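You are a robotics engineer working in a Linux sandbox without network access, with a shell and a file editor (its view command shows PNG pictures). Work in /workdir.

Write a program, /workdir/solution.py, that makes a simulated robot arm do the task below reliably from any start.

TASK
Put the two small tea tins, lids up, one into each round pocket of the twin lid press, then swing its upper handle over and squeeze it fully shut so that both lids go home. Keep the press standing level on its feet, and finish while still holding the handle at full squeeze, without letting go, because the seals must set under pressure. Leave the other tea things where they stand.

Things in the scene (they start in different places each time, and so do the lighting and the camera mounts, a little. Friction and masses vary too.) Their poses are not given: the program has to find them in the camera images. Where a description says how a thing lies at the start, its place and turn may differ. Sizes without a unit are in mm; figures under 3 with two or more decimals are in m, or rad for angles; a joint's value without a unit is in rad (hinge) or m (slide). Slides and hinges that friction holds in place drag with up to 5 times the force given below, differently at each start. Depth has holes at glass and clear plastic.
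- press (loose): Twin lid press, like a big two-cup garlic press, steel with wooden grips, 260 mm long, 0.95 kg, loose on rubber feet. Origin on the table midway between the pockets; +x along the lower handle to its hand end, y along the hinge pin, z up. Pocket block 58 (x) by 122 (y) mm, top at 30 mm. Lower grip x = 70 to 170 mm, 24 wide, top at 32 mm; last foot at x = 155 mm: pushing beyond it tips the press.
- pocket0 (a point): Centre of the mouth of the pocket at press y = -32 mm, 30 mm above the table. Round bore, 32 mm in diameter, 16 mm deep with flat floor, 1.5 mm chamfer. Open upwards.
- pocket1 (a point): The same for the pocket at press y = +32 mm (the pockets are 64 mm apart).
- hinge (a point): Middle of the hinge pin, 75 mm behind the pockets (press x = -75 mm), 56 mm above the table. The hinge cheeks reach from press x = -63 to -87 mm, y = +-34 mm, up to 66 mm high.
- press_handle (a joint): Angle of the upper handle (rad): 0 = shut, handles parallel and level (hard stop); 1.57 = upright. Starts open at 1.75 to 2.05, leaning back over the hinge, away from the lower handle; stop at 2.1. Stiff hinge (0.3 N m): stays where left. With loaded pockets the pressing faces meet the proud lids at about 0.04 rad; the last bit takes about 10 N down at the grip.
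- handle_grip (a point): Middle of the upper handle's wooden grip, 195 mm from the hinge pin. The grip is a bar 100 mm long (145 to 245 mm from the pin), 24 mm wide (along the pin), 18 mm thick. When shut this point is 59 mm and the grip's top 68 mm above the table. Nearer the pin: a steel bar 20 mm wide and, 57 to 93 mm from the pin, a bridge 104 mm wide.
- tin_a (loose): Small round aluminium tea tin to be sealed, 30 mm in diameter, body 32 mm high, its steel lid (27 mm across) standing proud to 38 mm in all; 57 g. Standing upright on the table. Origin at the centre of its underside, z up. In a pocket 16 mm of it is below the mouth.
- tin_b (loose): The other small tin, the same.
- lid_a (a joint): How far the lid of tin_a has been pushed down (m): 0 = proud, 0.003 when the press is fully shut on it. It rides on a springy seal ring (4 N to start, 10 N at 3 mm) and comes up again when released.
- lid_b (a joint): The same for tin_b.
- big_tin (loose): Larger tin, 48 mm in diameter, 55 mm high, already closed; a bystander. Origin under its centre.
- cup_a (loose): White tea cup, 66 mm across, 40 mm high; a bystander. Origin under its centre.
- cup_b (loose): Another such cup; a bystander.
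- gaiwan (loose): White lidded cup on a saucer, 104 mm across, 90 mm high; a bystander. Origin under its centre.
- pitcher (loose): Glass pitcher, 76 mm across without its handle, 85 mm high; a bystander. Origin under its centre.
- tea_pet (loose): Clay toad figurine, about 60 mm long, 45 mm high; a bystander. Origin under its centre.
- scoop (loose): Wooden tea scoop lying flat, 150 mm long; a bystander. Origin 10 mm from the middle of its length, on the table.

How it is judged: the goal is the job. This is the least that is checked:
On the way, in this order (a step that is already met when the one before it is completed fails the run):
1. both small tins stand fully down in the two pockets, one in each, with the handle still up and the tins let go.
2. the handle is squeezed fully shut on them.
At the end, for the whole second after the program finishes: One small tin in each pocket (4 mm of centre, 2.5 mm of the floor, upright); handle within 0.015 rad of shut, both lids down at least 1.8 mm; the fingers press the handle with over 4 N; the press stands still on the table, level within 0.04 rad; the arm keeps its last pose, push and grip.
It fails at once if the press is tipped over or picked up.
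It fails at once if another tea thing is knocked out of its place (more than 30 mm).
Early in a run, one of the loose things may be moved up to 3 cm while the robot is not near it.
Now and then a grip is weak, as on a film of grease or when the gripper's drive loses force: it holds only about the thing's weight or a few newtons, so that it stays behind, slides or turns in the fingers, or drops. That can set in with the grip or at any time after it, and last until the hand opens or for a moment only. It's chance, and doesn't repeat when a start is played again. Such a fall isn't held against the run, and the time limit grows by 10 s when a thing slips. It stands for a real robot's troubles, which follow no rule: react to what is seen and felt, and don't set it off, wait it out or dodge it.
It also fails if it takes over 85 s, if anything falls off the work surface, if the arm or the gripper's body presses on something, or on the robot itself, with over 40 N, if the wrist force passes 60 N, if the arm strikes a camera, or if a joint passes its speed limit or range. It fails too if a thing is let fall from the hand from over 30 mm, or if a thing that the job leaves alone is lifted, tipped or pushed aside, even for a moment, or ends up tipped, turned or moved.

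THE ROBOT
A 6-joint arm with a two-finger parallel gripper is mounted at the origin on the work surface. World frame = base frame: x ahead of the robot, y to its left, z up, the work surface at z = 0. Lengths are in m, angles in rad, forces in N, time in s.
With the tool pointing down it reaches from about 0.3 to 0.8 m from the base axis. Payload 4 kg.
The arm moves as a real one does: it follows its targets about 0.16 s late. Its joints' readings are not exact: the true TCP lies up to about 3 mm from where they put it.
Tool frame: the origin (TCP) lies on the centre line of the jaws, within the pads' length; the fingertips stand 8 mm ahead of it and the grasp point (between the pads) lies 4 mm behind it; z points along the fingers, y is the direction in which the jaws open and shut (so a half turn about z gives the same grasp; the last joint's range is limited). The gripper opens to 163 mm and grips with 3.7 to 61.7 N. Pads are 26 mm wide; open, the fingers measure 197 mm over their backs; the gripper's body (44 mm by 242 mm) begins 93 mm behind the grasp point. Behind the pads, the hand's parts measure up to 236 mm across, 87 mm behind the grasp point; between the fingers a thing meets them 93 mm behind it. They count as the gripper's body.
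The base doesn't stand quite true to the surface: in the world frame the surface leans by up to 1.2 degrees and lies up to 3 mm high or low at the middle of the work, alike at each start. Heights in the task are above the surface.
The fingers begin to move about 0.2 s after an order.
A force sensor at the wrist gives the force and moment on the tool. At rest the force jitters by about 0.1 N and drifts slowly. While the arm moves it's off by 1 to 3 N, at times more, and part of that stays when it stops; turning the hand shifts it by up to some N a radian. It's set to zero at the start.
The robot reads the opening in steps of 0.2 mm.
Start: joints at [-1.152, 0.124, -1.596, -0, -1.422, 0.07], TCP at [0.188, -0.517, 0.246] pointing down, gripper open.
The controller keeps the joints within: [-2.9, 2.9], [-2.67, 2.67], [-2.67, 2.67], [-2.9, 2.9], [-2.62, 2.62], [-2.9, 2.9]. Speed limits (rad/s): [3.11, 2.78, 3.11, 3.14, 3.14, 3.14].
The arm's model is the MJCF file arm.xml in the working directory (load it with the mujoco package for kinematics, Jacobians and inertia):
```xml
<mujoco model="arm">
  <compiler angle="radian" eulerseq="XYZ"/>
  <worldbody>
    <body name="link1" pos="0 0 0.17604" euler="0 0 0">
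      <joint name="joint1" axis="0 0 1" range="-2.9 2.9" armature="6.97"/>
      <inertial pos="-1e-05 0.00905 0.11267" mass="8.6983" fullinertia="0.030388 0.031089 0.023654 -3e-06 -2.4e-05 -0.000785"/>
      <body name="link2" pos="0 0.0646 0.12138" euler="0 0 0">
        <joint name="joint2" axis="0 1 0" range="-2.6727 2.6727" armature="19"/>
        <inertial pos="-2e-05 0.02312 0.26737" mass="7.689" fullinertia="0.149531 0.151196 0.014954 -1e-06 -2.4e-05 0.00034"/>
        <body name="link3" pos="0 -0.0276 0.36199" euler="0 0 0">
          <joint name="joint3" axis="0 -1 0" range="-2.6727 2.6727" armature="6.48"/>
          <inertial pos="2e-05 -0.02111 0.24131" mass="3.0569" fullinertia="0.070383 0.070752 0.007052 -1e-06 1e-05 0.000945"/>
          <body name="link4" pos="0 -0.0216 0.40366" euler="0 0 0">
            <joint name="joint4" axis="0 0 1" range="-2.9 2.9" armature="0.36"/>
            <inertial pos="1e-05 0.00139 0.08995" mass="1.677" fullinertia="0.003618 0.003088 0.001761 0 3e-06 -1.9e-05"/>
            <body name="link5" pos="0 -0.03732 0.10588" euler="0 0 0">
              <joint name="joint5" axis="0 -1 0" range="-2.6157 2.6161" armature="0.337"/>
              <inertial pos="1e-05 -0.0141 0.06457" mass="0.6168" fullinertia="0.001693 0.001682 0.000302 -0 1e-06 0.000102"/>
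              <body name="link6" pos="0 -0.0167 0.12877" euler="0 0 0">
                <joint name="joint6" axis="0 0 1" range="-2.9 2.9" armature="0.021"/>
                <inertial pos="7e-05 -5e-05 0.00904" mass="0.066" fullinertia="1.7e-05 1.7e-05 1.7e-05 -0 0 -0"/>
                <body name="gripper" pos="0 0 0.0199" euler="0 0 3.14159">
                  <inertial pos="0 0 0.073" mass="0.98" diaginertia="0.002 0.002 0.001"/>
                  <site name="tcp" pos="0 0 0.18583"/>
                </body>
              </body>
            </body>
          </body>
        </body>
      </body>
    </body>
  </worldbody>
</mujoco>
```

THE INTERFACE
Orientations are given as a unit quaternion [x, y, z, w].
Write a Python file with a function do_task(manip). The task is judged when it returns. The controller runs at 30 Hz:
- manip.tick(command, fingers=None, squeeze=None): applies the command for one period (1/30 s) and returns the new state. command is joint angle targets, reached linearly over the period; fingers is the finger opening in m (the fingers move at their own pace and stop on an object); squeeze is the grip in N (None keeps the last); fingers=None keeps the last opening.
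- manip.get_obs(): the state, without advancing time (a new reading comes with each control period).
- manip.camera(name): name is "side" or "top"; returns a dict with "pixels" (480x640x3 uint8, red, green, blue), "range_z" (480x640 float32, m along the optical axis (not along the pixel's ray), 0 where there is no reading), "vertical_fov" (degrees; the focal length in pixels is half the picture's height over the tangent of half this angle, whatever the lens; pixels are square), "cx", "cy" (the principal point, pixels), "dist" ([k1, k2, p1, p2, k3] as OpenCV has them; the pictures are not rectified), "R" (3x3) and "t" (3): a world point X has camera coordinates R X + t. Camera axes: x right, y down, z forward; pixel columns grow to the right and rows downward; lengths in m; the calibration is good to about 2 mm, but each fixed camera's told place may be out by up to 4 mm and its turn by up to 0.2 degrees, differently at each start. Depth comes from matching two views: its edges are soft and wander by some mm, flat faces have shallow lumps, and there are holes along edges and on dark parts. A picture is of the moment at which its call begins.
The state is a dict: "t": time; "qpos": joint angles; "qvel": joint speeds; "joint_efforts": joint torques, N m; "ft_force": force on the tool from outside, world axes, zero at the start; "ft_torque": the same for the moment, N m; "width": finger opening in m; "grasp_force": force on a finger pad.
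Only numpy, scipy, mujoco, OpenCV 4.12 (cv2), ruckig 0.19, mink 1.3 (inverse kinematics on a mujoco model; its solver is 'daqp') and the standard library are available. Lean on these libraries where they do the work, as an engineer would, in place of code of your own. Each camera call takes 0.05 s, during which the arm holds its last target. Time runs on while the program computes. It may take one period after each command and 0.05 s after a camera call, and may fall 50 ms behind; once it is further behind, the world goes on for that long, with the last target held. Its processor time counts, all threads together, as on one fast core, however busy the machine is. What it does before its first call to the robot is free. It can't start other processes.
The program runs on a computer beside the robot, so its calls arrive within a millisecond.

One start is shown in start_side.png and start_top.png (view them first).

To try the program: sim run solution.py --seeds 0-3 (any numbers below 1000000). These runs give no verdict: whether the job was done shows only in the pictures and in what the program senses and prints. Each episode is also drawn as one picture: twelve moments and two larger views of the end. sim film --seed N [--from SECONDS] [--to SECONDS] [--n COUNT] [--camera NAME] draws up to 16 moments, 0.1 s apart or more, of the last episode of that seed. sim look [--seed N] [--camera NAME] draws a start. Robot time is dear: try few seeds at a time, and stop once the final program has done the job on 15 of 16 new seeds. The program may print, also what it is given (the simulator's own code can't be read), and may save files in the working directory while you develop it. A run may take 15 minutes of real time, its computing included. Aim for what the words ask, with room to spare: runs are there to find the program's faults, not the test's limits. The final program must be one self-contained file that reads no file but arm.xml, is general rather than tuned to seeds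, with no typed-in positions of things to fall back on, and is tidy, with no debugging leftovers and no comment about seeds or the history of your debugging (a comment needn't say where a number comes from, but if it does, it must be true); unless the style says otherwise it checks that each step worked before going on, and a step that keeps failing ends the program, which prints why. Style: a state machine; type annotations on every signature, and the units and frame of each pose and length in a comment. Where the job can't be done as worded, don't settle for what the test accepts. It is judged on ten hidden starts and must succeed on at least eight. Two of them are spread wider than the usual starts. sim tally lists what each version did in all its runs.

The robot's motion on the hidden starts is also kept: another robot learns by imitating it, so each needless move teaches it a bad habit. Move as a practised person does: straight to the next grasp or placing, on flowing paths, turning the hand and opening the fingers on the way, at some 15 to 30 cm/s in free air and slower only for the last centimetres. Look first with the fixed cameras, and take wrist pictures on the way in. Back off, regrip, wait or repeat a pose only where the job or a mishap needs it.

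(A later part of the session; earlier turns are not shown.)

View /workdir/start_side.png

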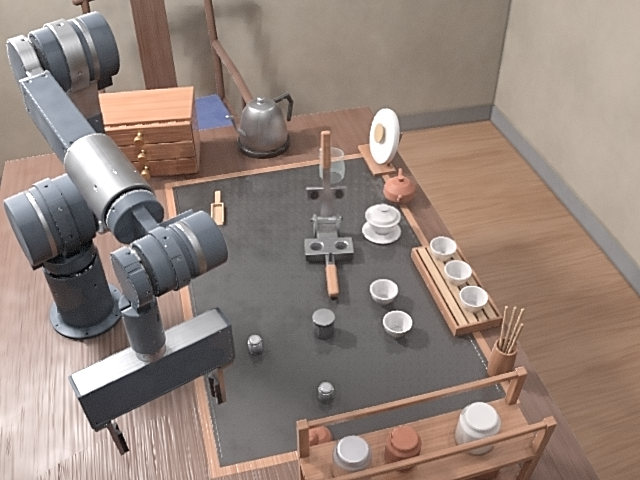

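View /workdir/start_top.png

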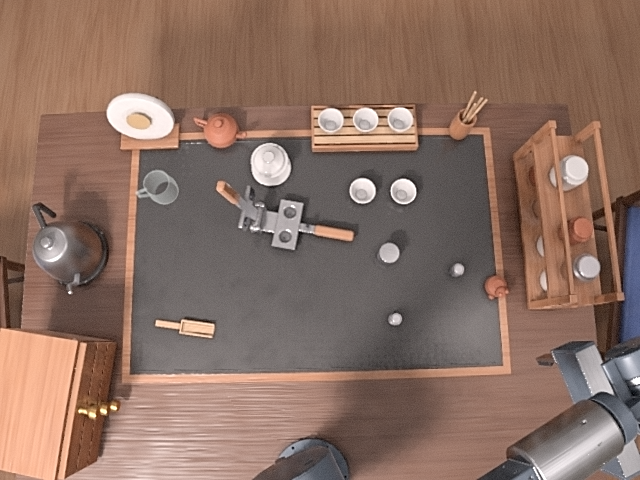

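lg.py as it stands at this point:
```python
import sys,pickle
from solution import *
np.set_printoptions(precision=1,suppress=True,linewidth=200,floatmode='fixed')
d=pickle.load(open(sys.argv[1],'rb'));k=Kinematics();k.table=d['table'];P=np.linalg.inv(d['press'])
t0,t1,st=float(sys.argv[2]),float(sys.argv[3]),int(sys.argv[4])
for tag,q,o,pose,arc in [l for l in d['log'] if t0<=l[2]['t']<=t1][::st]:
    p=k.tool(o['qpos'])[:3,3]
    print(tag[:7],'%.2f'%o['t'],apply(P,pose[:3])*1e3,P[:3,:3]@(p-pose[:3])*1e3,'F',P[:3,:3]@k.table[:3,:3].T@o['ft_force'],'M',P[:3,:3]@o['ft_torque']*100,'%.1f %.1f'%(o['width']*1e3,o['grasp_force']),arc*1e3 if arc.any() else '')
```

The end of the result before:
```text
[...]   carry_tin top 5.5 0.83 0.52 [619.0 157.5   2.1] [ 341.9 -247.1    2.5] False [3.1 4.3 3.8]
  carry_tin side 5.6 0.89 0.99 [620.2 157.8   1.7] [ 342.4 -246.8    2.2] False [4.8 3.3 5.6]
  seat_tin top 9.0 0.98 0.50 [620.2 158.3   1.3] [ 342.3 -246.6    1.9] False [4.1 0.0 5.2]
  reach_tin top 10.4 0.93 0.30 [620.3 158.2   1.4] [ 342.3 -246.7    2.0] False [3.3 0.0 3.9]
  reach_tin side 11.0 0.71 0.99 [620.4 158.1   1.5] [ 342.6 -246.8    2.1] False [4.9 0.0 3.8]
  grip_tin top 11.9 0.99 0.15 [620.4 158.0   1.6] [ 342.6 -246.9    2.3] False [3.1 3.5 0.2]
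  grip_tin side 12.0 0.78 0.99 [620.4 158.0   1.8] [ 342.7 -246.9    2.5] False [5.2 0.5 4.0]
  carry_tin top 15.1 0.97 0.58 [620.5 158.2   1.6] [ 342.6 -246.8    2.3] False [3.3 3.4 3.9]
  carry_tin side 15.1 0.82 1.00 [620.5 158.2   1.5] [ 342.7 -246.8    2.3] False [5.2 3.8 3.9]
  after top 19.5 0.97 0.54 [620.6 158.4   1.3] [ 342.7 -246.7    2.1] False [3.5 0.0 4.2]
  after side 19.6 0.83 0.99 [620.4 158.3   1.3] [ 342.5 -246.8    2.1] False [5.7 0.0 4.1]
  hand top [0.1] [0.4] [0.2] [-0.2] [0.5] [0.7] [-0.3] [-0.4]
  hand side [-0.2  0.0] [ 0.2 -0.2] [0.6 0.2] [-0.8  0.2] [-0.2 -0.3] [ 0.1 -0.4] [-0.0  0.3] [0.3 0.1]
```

```bash
cd /workdir; sim run dev.py --seeds 1,0
```

```text
seed 1: ran (29.4 s, 0.18 s of it while the program computed)
  peaks (forces smoothed over 0.04 s; joint_speed as a share of its limit): {'wrist_N': 30.7, 'joint_speed': 0.39}
  printed:
      touch depth 13.9 lat [0.3 0.3] Flat 3.9
      tip contact TCP [-1.1 33.2 37.4] surf 2.7 raw [634.  255.4  40.8] [  0.2  -0.3   6.4 -18.5  10.9   1. ]
      touch depth 12.2 lat [0.1 0.2] Flat 3.5
      tip contact TCP [ -0.3 -31.7  37.2] surf 2.4 raw [587.8 210.   40.5] [-1.7 -0.6  5.7  3.3 22.9  2.5]
    27.0 s, SQUEEZE: the fingers slid down the grip
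    Stopped lost handle
    survey@0.1 reach_tin@0.1 grip_tin@2.6 carry_tin@3.0 seat_tin@6.7 reach_tin@10.6 grip_tin@13.6 carry_tin@14.0 seat_tin@16.9 reach_handle@21.2 swing_handle@23.3 squeeze@25.6 find_handle@27.0 end 27.0
      swing F max 20.7 med 15.5 arc [-52.7   9.6   1.1] pitch 0.5 th 1.85 F [-3.6 -5.7  5.3] press [610.5 231.7] -0.81
      1s later [-2.8 -6.2  7.8] 0.0231 49.97358674812858
    data/r36572.pkl
seed 0: ran (25.57 s, 0.18 s of it while the program computed)
  peaks (forces smoothed over 0.04 s; joint_speed as a share of its limit): {'wrist_N': 38.8, 'joint_speed': 0.52}
  printed:
      touch depth 16.4 lat [-0.1  0. ] Flat 2.4
      tip contact TCP [ -0.9 -32.1  38.6] surf 1.5 raw [452.1 -15.2  40.7] [-1.4 -0.1  4.2 -8.2 16.1 -3.3]
      touch depth 18.3 lat [0.3 0. ] Flat 0.8
      tip contact TCP [-0.2 32.1 38.7] surf 1.5 raw [501.9 -55.3  40.8] [-1.2  0.1  3.3  9.2 32.8  1.4]
    23.2 s, SQUEEZE: the fingers slid down the grip
    Stopped lost handle
    survey@0.1 reach_tin@0.1 grip_tin@2.8 carry_tin@3.2 seat_tin@5.9 reach_tin@9.3 grip_tin@11.4 carry_tin@11.8 seat_tin@14.0 reach_handle@17.1 swing_handle@19.2 squeeze@21.7 find_handle@23.2 end 23.2
      swing F max 39.9 med 14.7 arc [-52.5  12.4  -2. ] pitch 0.5 th 2.00 F [-4.8 -4.7  6.3] press [476.5 -35.8] -2.24
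      1s later [-4.3 -4.7  6.5] 0.022935 49.988908577361144
    data/r91471.pkl
seed 0 drawn, picture: /workdir/pics/film_16_0.png
seed 1 drawn, picture: /workdir/pics/film_16_1.png
2 run
```

```bash
cd /workdir; python lg.py data/r91471.pkl 18.8 24.3 3; python lg.py data/r36572.pkl 23 28 4;python lg.py data/r36572.pkl 17.3 18.8 2
```

View /workdir/pics/film_16_0.png

```text
reach_h 18.87 [-158.1   -0.2  229.1] [1.1 0.1 0.2] F [-0.1  1.7 -0.1] M [6.7 1.2 0.4] 70.0 0.0 
reach_h 18.97 [-158.1   -0.2  229.1] [0.9 0.1 0.4] F [ 0.1  1.8 -0.1] M [7.7 0.3 0.7] 57.8 0.0 
reach_h 19.07 [-158.1   -0.2  229.1] [0.7 0.2 0.7] F [ 0.2  1.8 -0.0] M [ 7.5  0.4 -0.1] 39.1 0.0 
reach_h 19.17 [-158.1   -0.2  229.1] [0.4 0.2 0.8] F [0.8 2.0 1.4] M [ 21.2 -13.3   7.2] 23.8 49.9 
swing_h 19.27 [-157.9   -0.2  229.2] [-0.1  0.2  0.6] F [0.5 1.7 2.7] M [ 20.0 -14.5   4.4] 23.8 49.9 [1994.0   -0.0    0.0]
swing_h 19.37 [-154.6   -0.1  230.7] [-3.4  0.1 -0.9] F [0.8 2.9 2.7] M [ 45.9 -23.9   5.7] 23.8 49.9 [1975.5   -0.1    0.1]
swing_h 19.47 [-144.6   -0.0  234.7] [-13.6  -0.6  -4.9] F [-0.9  3.7  3.7] M [ 88.6 -58.4  -8.3] 23.8 49.9 [1919.0   -0.2    0.2]
swing_h 19.57 [-129.7    0.1  239.9] [-24.3  -0.8  -8.3] F [-4.3  3.9  9.4] M [63.8  8.1 13.9] 23.8 50.0 [1836.4   -0.1    0.4]
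swing_h 19.67 [-113.6    0.3  244.1] [-27.9  -1.1  -7.4] F [-2.5  4.5  1.7] M [103.6  -1.3   3.3] 23.8 50.0 [1749.2    0.1    0.5]
swing_h 19.77 [-97.0   0.5 246.6] [-28.1  -1.9  -4.7] F [-2.3  3.3 -4.7] M [73.9 47.9 34.7] 23.8 50.1 [1662.1   -0.1    0.7]
swing_h 19.87 [-80.3   0.6 247.4] [-27.7  -2.6  -1.9] F [-0.8  2.3 -6.0] M [36.5 15.4 14.8] 23.8 50.0 [1574.9   -0.4    0.8]
swing_h 19.97 [-63.6   0.6 246.7] [-27.6  -2.6   0.8] F [-2.2  2.4 -4.5] M [17.1 25.1  1.6] 23.8 50.0 [1487.7   -0.8    0.9]
swing_h 20.07 [-47.0   0.7 244.6] [-28.2  -2.4   3.6] F [-6.4 -0.0  1.9] M [-29.1 184.0  17.4] 23.8 50.0 [1400.5   -1.1    0.9]
swing_h 20.17 [-30.5   0.7 241.1] [-28.5  -1.9   6.8] F [-4.5 -1.4  6.9] M [-66.4 189.6  30.3] 23.8 50.0 [1313.3   -1.2    0.9]
swing_h 20.27 [-14.3   0.6 236.5] [-28.9  -0.4   9.8] F [-3.3 -3.8 15.2] M [-173.1  247.7   57.1] 23.8 50.0 [1226.2   -1.1    0.8]
swing_h 20.37 [  1.6   0.4 230.7] [-28.7   0.0  12.5] F [-1.6 -5.7 21.4] M [-212.4  291.1   73.9] 23.8 50.0 [1139.0   -0.7    0.6]
swing_h 20.47 [ 17.0   0.2 223.6] [-28.2   0.5  15.0] F [ 1.2 -7.3 26.4] M [-250.3  298.1   94.9] 23.8 50.0 [1051.8   -0.2    0.4]
swing_h 20.57 [ 31.9  -0.1 215.4] [-27.6   0.9  17.4] F [ 4.8 -7.8 31.1] M [-279.6  281.9  110.8] 23.8 49.9 [964.6   0.6   0.1]
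swing_h 20.67 [ 46.3  -0.4 206.1] [-26.3   1.2  19.4] F [ 8.7 -8.4 33.9] M [-299.3  244.9  123.8] 23.8 50.0 [877.4   1.6  -0.2]
swing_h 20.77 [ 60.0  -0.7 195.5] [-24.6   1.5  21.1] F [13.6 -9.5 35.2] M [-307.5  185.0  133.6] 23.8 50.0 [790.3   2.7  -0.6]
swing_h 20.87 [ 72.8  -1.1 183.9] [-22.7   1.3  22.6] F [13.2 -6.8 29.2] M [-253.7  122.5  115.3] 23.8 50.0 [703.1   4.0  -0.9]
swing_h 20.97 [ 84.5  -1.3 170.9] [-20.7   0.6  24.6] F [13.7 -5.7 25.3] M [-209.9   77.0   99.0] 23.6 50.0 [615.9   5.0  -1.2]
swing_h 21.07 [ 95.0  -1.5 156.9] [-18.7   0.8  26.0] F [10.9 -4.1 19.2] M [-153.0   50.9   79.5] 23.4 50.0 [528.7   6.0  -1.4]
swing_h 21.17 [104.1  -1.7 141.9] [-16.3   1.0  26.9] F [13.2 -2.4 18.3] M [-116.8  -13.9   71.5] 23.4 50.0 [441.6   6.8  -1.6]
swing_h 21.27 [111.9  -1.7 126.0] [-13.9   1.2  28.0] F [13.6 -2.0 16.5] M [-113.3  -40.9   84.8] 23.3 49.9 [354.4   7.6  -1.7]
swing_h 21.37 [118.3  -1.8 109.5] [-11.7   1.3  28.9] F [13.2 -1.7 13.6] M [-100.8  -53.5   81.5] 23.3 49.9 [267.2   8.4  -1.7]
swing_h 21.47 [123.1  -1.8  92.6] [-9.4  1.2 29.3] F [11.9 -0.5 10.4] M [-74.4 -64.6  76.2] 23.1 50.0 [180.7   9.0  -1.8]
swing_h 21.57 [126.0  -1.9  78.1] [-6.7  1.2 26.7] F [ 9.8 -1.0  8.1] M [-61.5 -67.6  64.6] 23.1 50.0 [108.8   9.6  -1.9]
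swing_h 21.67 [127.2  -1.9  70.7] [-4.0  1.0 18.2] F [9.4 0.3 7.0] M [-18.0 -51.8  39.7] 22.9 50.0 [72.1 10.1 -1.9]
squeeze 21.77 [127.8  -1.8  68.8] [-2.4  0.7  8.8] F [8.1 1.9 7.1] M [ 16.8 -34.2  11.9] 22.9 50.0 [62.6 10.5 -1.8]
squeeze 21.87 [128.1  -1.8  67.1] [-1.8  0.6  5.2] F [7.0 1.9 6.5] M [  8.3 -24.3  13.4] 22.9 50.0 [54.4 10.6 -1.8]
squeeze 21.97 [128.3  -1.8  65.4] [-1.8  0.7  5.0] F [ 6.9 -0.7  6.8] M [-30.5  -8.3  26.8] 22.9 50.0 [46.2 10.8 -1.8]
squeeze 22.07 [128.6  -1.8  63.8] [-1.8  0.7  5.2] F [ 7.0 -1.2  7.5] M [-44.6   1.7  32.0] 22.9 50.0 [38.3 10.9 -1.8]
squeeze 22.17 [128.8  -1.8  62.2] [-1.8  0.7  5.2] F [ 6.9 -1.4  7.0] M [-43.1   8.3  31.1] 22.9 50.0 [30.4 11.1 -1.8]
squeeze 22.27 [129.0  -1.8  60.6] [-1.8  0.8  5.1] F [ 6.0 -1.3  6.5] M [-41.0   0.2  31.9] 22.9 50.0 [22.5 11.2 -1.8]
squeeze 22.37 [129.2  -1.9  58.9] [-1.8  0.8  5.1] F [ 6.2 -1.3  6.5] M [-37.6  -4.2  30.2] 22.9 50.0 [14.4 11.4 -1.9]
squeeze 22.47 [129.4  -1.9  57.2] [-1.7  0.8  5.2] F [ 6.6 -1.2  6.5] M [-38.0   0.1  30.7] 22.9 50.0 [ 6.3 11.5 -1.9]
squeeze 22.57 [129.5  -1.9  55.6] [-1.7  0.8  5.2] F [ 6.5 -1.0  6.8] M [-37.8   4.0  29.9] 22.9 50.0 [-1.8 11.6 -1.9]
squeeze 22.67 [129.7  -1.9  53.9] [-1.7  0.9  5.2] F [ 6.2 -0.8  6.1] M [-33.6  -2.7  28.2] 22.9 50.0 [-9.7 11.8 -1.9]
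squeeze 22.77 [129.8  -1.9  52.2] [-1.7  0.9  5.2] F [ 6.7 -0.7  6.4] M [-33.5  -4.6  30.8] 22.9 50.0 [-17.9  11.9  -1.9]
squeeze 22.87 [129.9  -1.9  50.6] [-1.7  0.9  5.2] F [ 6.1 -0.9  6.5] M [-34.4   3.9  30.9] 22.9 50.0 [-25.9  12.0  -2.0]
squeeze 22.97 [130.0  -2.0  48.9] [-1.7  0.9  5.2] F [ 6.9 -1.1  6.6] M [-33.9   9.9  30.4] 22.9 50.0 [-33.8  12.1  -2.0]
squeeze 23.07 [130.1  -2.0  47.3] [-1.6  0.9  5.2] F [ 6.6 -0.8  6.4] M [-31.6  -4.3  28.2] 22.9 50.0 [-41.8  12.3  -2.0]
squeeze 23.17 [130.2  -2.0  45.6] [-1.6  0.9  5.1] F [ 6.7 -0.9  6.3] M [-30.7   1.5  29.4] 22.9 50.0 [-49.8  12.4  -2.0]
after 23.27 [130.2  -2.0  45.6] [-1.5  0.9  3.6] F [ 6.6 -0.4  6.1] M [-24.8   0.1  27.1] 22.9 50.0 [-52.5  12.4  -2.0]
after 23.37 [130.2  -2.0  45.6] [-1.5  0.9  2.7] F [ 6.5 -0.2  6.6] M [-21.4   9.1  25.9] 22.9 50.0 [-52.5  12.4  -2.0]
after 23.47 [130.2  -2.0  45.6] [-1.5  1.0  2.6] F [ 6.5 -0.5  6.3] M [-27.6   1.5  28.4] 22.9 50.0 [-52.5  12.4  -2.0]
after 23.57 [130.2  -2.0  45.6] [-1.5  0.9  2.6] F [ 6.4 -0.5  6.4] M [-28.5   2.0  27.0] 22.9 50.0 [-52.5  12.4  -2.0]
after 23.67 [130.2  -2.0  45.6] [-1.5  1.0  2.6] F [ 6.4 -0.5  6.3] M [-27.7   2.4  26.6] 22.9 50.0 [-52.5  12.4  -2.0]
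after 23.77 [130.2  -2.0  45.6] [-1.5  1.0  2.6] F [ 6.4 -0.5  6.4] M [-27.7   1.9  26.9] 22.9 50.0 [-52.5  12.4  -2.0]
after 23.87 [130.2  -2.0  45.6] [-1.5  1.0  2.6] F [ 6.4 -0.6  6.4] M [-28.0   2.5  26.8] 22.9 50.0 [-52.5  12.4  -2.0]
after 23.97 [130.2  -2.0  45.6] [-1.5  1.0  2.6] F [ 6.4 -0.6  6.4] M [-27.8   2.3  26.9] 22.9 50.0 [-52.5  12.4  -2.0]
after 24.07 [130.2  -2.0  45.6] [-1.5  1.0  2.6] F [ 6.4 -0.6  6.4] M [-27.5   2.0  26.8] 22.9 50.0 [-52.5  12.4  -2.0]
after 24.17 [130.2  -2.0  45.6] [-1.5  0.9  2.6] F [ 6.4 -0.6  6.4] M [-28.1   2.7  27.1] 22.9 50.0 [-52.5  12.4  -2.0]
reach_h 23.00 [-131.6    0.1  239.5] [1.2 0.2 1.9] F [0.0 0.7 0.3] M [ 0.3 -1.5  1.0] 63.4 0.0 
reach_h 23.13 [-131.6    0.1  239.5] [1.0 0.1 1.1] F [-0.1  0.6 -0.0] M [ 1.0 -1.4  1.3] 39.1 0.0 
reach_h 23.27 [-131.6    0.1  239.5] [0.4 0.3 0.7] F [1.3 3.3 2.3] M [ 76.4 -34.3  23.4] 23.8 50.0 
swing_h 23.40 [-129.7    0.2  239.9] [-1.5  0.2  0.2] F [1.5 3.1 4.2] M [ 74.9 -39.1  21.4] 23.8 50.0 [1841.0   -0.1    0.1]
swing_h 23.53 [-117.5    0.4  243.2] [-14.1  -0.0  -3.2] F [3.9 2.8 3.4] M [  69.5 -172.6   20.5] 23.8 50.0 [1774.9   -0.0    0.3]
swing_h 23.67 [-96.5   0.5 246.8] [-28.1  -0.4  -4.3] F [-2.5  2.8  1.8] M [ 93.3 -53.0  22.4] 23.8 50.0 [1663.3   -0.1    0.4]
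swing_h 23.80 [-74.2   0.7 247.9] [-30.9   0.2  -1.5] F [-2.8  3.2  4.1] M [68.6 40.6 42.5] 23.8 50.1 [1547.0   -0.2    0.6]
swing_h 23.93 [-51.9   0.8 246.7] [-31.3   0.7   1.7] F [-6.2  2.8 10.8] M [ 32.0 207.5  60.8] 23.8 50.0 [1430.8   -0.0    0.8]
swing_h 24.07 [-29.8   1.0 243.0] [-31.5   0.9   5.0] F [-7.6  1.6 14.2] M [ 14.8 288.8  22.4] 23.8 50.0 [1314.5    0.3    1.0]
swing_h 24.20 [ -8.2   1.0 236.6] [-30.1   1.1   7.9] F [-4.6  0.3 15.8] M [ 10.0 256.1  27.3] 23.8 50.0 [1198.3    0.6    1.0]
swing_h 24.33 [ 12.7   1.1 227.7] [-28.5   1.2  10.6] F [-1.1  0.1 15.1] M [ 10.2 231.7  27.4] 23.8 50.0 [1082.1    0.8    1.0]
swing_h 24.47 [ 32.5   1.1 216.4] [-26.6   1.3  13.1] F [-0.2  1.7 14.5] M [ 12.1 196.9  24.4] 23.8 50.0 [965.8   1.1   1.1]
swing_h 24.60 [ 50.9   1.2 203.0] [-25.8   1.4  16.3] F [ 0.6 -0.8 14.3] M [-27.2 167.2  39.5] 23.8 50.0 [849.6   1.5   1.2]
swing_h 24.73 [ 67.7   1.1 187.4] [-24.4   1.7  19.4] F [ 2.9 -0.4 14.2] M [-51.6 133.9  50.6] 23.8 50.0 [733.3   1.9   1.1]
swing_h 24.87 [ 82.8   1.1 170.2] [-22.1   1.6  21.8] F [ 5.4  1.3 16.6] M [-26.0 128.8  35.0] 23.8 49.9 [617.1   2.5   1.1]
swing_h 25.00 [ 95.9   1.3 151.3] [-19.9   1.4  24.3] F [ 8.5  3.1 15.9] M [-1.3 91.1 18.6] 23.6 49.9 [500.9   3.3   1.2]
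swing_h 25.13 [107.0   1.5 131.0] [-16.8   1.2  25.9] F [10.6  3.7 16.2] M [-12.0  52.2  28.3] 23.6 49.9 [384.6   4.2   1.4]
swing_h 25.27 [115.7   1.6 109.4] [-13.5   1.1  27.2] F [12.8  2.8 15.4] M [-22.4  10.9  36.3] 23.6 49.9 [268.4   5.1   1.5]
swing_h 25.40 [121.7   1.8  87.5] [-9.8  1.0 27.5] F [14.8  2.3 13.7] M [-25.7 -47.9  46.0] 23.4 49.8 [155.0   6.1   1.7]
swing_h 25.53 [124.7   1.9  72.8] [-6.1  0.7 20.1] F [16.0  1.2  9.7] M [ -18.1 -100.0   36.2] 23.4 49.9 [80.9  7.0  1.7]
squeeze 25.67 [125.8   1.9  69.2] [-4.4  0.2  6.7] F [13.1  1.8  7.0] M [  2.6 -92.4  16.8] 23.3 49.9 [62.7  7.9  1.8]
squeeze 25.80 [126.3   2.0  66.9] [-4.0  0.1  2.7] F [9.6 0.3 6.2] M [-11.9 -66.9  27.7] 23.3 49.9 [51.4  8.2  1.9]
squeeze 25.93 [126.7   2.0  64.6] [-4.2  0.2  3.2] F [ 7.3 -1.5  6.4] M [-44.2 -29.7  41.2] 23.3 49.9 [40.3  8.5  1.8]
squeeze 26.07 [127.0   1.9  62.4] [-4.2  0.2  3.3] F [ 7.5 -1.7  5.9] M [-46.1 -31.1  47.1] 23.3 50.0 [29.3  8.7  1.8]
squeeze 26.20 [127.3   1.9  60.1] [-4.2  0.2  3.2] F [ 6.5 -1.4  5.6] M [-51.8 -22.5  39.0] 23.3 50.0 [18.1  8.9  1.8]
squeeze 26.33 [127.5   1.9  57.8] [-4.2  0.3  3.4] F [ 6.4 -1.8  5.7] M [-48.9 -17.9  49.8] 23.3 50.0 [6.8 9.0 1.7]
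squeeze 26.47 [127.7   1.8  55.5] [-4.2  0.4  3.5] F [ 5.4 -2.4  5.3] M [-64.9  -6.7  46.7] 23.3 50.0 [-4.5  9.2  1.6]
squeeze 26.60 [127.9   1.7  53.2] [-4.2  0.5  3.8] F [ 4.6 -3.3  5.3] M [-69.2   6.3  62.0] 23.1 50.0 [-16.0   9.3   1.6]
squeeze 26.73 [128.0   1.6  50.9] [-4.1  0.6  4.1] F [ 3.5 -4.6  5.6] M [-94.6  24.1  63.6] 23.1 50.0 [-27.3   9.5   1.5]
squeeze 26.87 [128.0   1.5  48.6] [-4.0  0.7  4.6] F [ 2.2 -5.9  5.1] M [-110.0   37.7   84.2] 23.1 50.0 [-38.5   9.5   1.3]
squeeze 27.00 [128.0   1.3  46.2] [-3.9  0.9  5.0] F [ 1.6 -6.5  5.3] M [-129.5   53.0   84.7] 23.1 50.0 [-49.9   9.6   1.2]
after 27.13 [128.0   1.3  46.2] [-3.8  0.9  3.2] F [ 2.8 -6.1  7.5] M [-123.8   51.6   84.5] 23.1 50.0 [-52.7   9.6   1.1]
after 27.27 [128.0   1.3  46.2] [-3.7  0.9  2.8] F [ 2.5 -6.2  7.6] M [-126.1   59.3   85.7] 23.1 50.0 [-52.7   9.6   1.1]
after 27.40 [128.0   1.3  46.2] [-3.7  0.9  2.8] F [ 2.5 -6.2  7.7] M [-128.4   60.7   87.0] 23.1 50.0 [-52.7   9.6   1.1]
after 27.53 [128.0   1.3  46.2] [-3.7  0.9  2.8] F [ 2.4 -6.3  7.7] M [-129.5   61.0   86.7] 23.1 50.0 [-52.7   9.6   1.1]
after 27.67 [128.0   1.3  46.2] [-3.7  0.9  2.8] F [ 2.5 -6.4  7.8] M [-129.4   61.1   86.7] 23.1 50.0 [-52.7   9.6   1.1]
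after 27.80 [128.0   1.3  46.2] [-3.7  0.9  2.8] F [ 2.5 -6.3  7.6] M [-129.3   61.1   86.4] 23.1 50.0 [-52.7   9.6   1.1]
after 27.93 [128.0   1.3  46.2] [-3.7  0.9  2.8] F [ 2.5 -6.3  7.7] M [-129.3   60.8   86.5] 23.1 50.0 [-52.7   9.6   1.1]
seat_ti 17.30 [  0.2 -31.7  58.5] [0.2 0.3 2.9] F [ 0.2  0.8 -0.5] M [ 6.8 -5.2  0.9] 28.2 15.0 
seat_ti 17.37 [  0.2 -31.7  57.6] [0.2 0.3 2.7] F [ 0.4  0.8 -0.8] M [ 9.1 -5.6  1.2] 28.2 15.0 
seat_ti 17.43 [  0.2 -31.7  56.6] [0.1 0.2 2.5] F [ 0.2  1.0 -0.4] M [11.2 -7.2  1.3] 28.2 15.0 
seat_ti 17.50 [  0.2 -31.7  55.7] [0.1 0.2 2.4] F [ 0.3  1.3 -0.4] M [14.9 -8.2  0.6] 28.2 15.0 
seat_ti 17.57 [  0.2 -31.7  54.6] [0.1 0.2 2.5] F [ 0.1  1.3 -0.4] M [17.8 -8.3  1.2] 28.2 15.0 
seat_ti 17.63 [  0.2 -31.7  53.0] [0.1 0.2 3.1] F [ 0.2  1.3 -0.3] M [19.1 -7.8  1.0] 28.2 15.0 
seat_ti 17.70 [  0.2 -31.7  51.1] [0.1 0.2 3.9] F [ 0.1  1.7 -0.5] M [17.5 -8.1  0.6] 28.2 15.0 
seat_ti 17.77 [  0.2 -31.7  49.1] [0.1 0.2 4.5] F [ 0.0  1.2 -0.2] M [18.5 -7.9  1.0] 28.2 15.0 
seat_ti 17.83 [  0.2 -31.7  47.1] [0.1 0.2 4.6] F [ 0.2  1.8 -0.1] M [ 22.6 -10.0   1.1] 28.2 15.0 
seat_ti 17.90 [  0.2 -31.7  45.5] [-0.0  0.2  4.2] F [ 0.3  2.3 -0.1] M [ 31.1 -10.7   0.6] 28.2 15.0 
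seat_ti 17.97 [  0.2 -31.7  44.3] [-0.0  0.2  3.5] F [-3.1  1.7 12.9] M [22.3 59.6 -0.9] 28.2 15.0 
seat_ti 18.03 [  0.1 -31.4  47.8] [-0.1  0.1 -0.4] F [-2.1 -1.5 31.0] M [-46.8  37.2   0.9] 28.2 15.0 
seat_ti 18.10 [  0.1 -31.4  47.8] [-0.1  0.1 -0.3] F [-1.8 -1.7 30.8] M [-51.9  32.4   0.5] 28.2 15.0 
seat_ti 18.17 [  0.1 -31.4  47.8] [-0.1  0.1 -0.3] F [-1.8 -1.7 30.8] M [-51.9  32.1   0.8] 28.2 15.0 
seat_ti 18.23 [  0.1 -31.4  47.8] [-0.2 -0.2 -0.9] F [0.1 1.2 1.5] M [ 7.6 -2.1  0.6] 35.0 0.0 
seat_ti 18.30 [  0.1 -31.4  47.8] [-0.3 -0.3 -0.9] F [0.1 1.0 0.5] M [ 3.2 -2.0  0.9] 41.7 0.0 
seat_ti 18.37 [  0.1 -31.4  47.8] [-0.3 -0.3 -1.0] F [0.1 0.6 0.1] M [ 0.4 -0.8  1.2] 43.4 0.0 
seat_ti 18.43 [  0.1 -31.4  47.8] [-0.3 -0.3 -1.0] F [-0.0  0.4 -0.0] M [ 1.1 -0.3  1.3] 43.9 0.0 
seat_ti 18.50 [  0.1 -31.4  47.8] [-0.3 -0.3 -1.0] F [-0.1  0.5  0.1] M [ 1.1 -0.9  0.8] 43.9 0.0 
seat_ti 18.57 [  0.1 -31.4  47.8] [-0.3 -0.3 -1.0] F [-0.1  0.5  0.2] M [ 1.2 -0.6  1.0] 44.1 0.0 
seat_ti 18.63 [  0.1 -31.4  47.6] [-0.3 -0.3 -0.8] F [-0.0  0.7  0.1] M [ 0.9 -1.2  1.4] 44.1 0.0 
seat_ti 18.70 [  0.1 -31.4  47.3] [-0.3 -0.3 -0.5] F [-0.0  0.6  0.1] M [ 1.4 -1.4  0.6] 44.1 0.0 
seat_ti 18.77 [  0.1 -31.4  47.0] [-0.3 -0.3 -0.2] F [-0.0  0.7  0.2] M [ 1.5 -1.5  0.6] 44.1 0.0
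```

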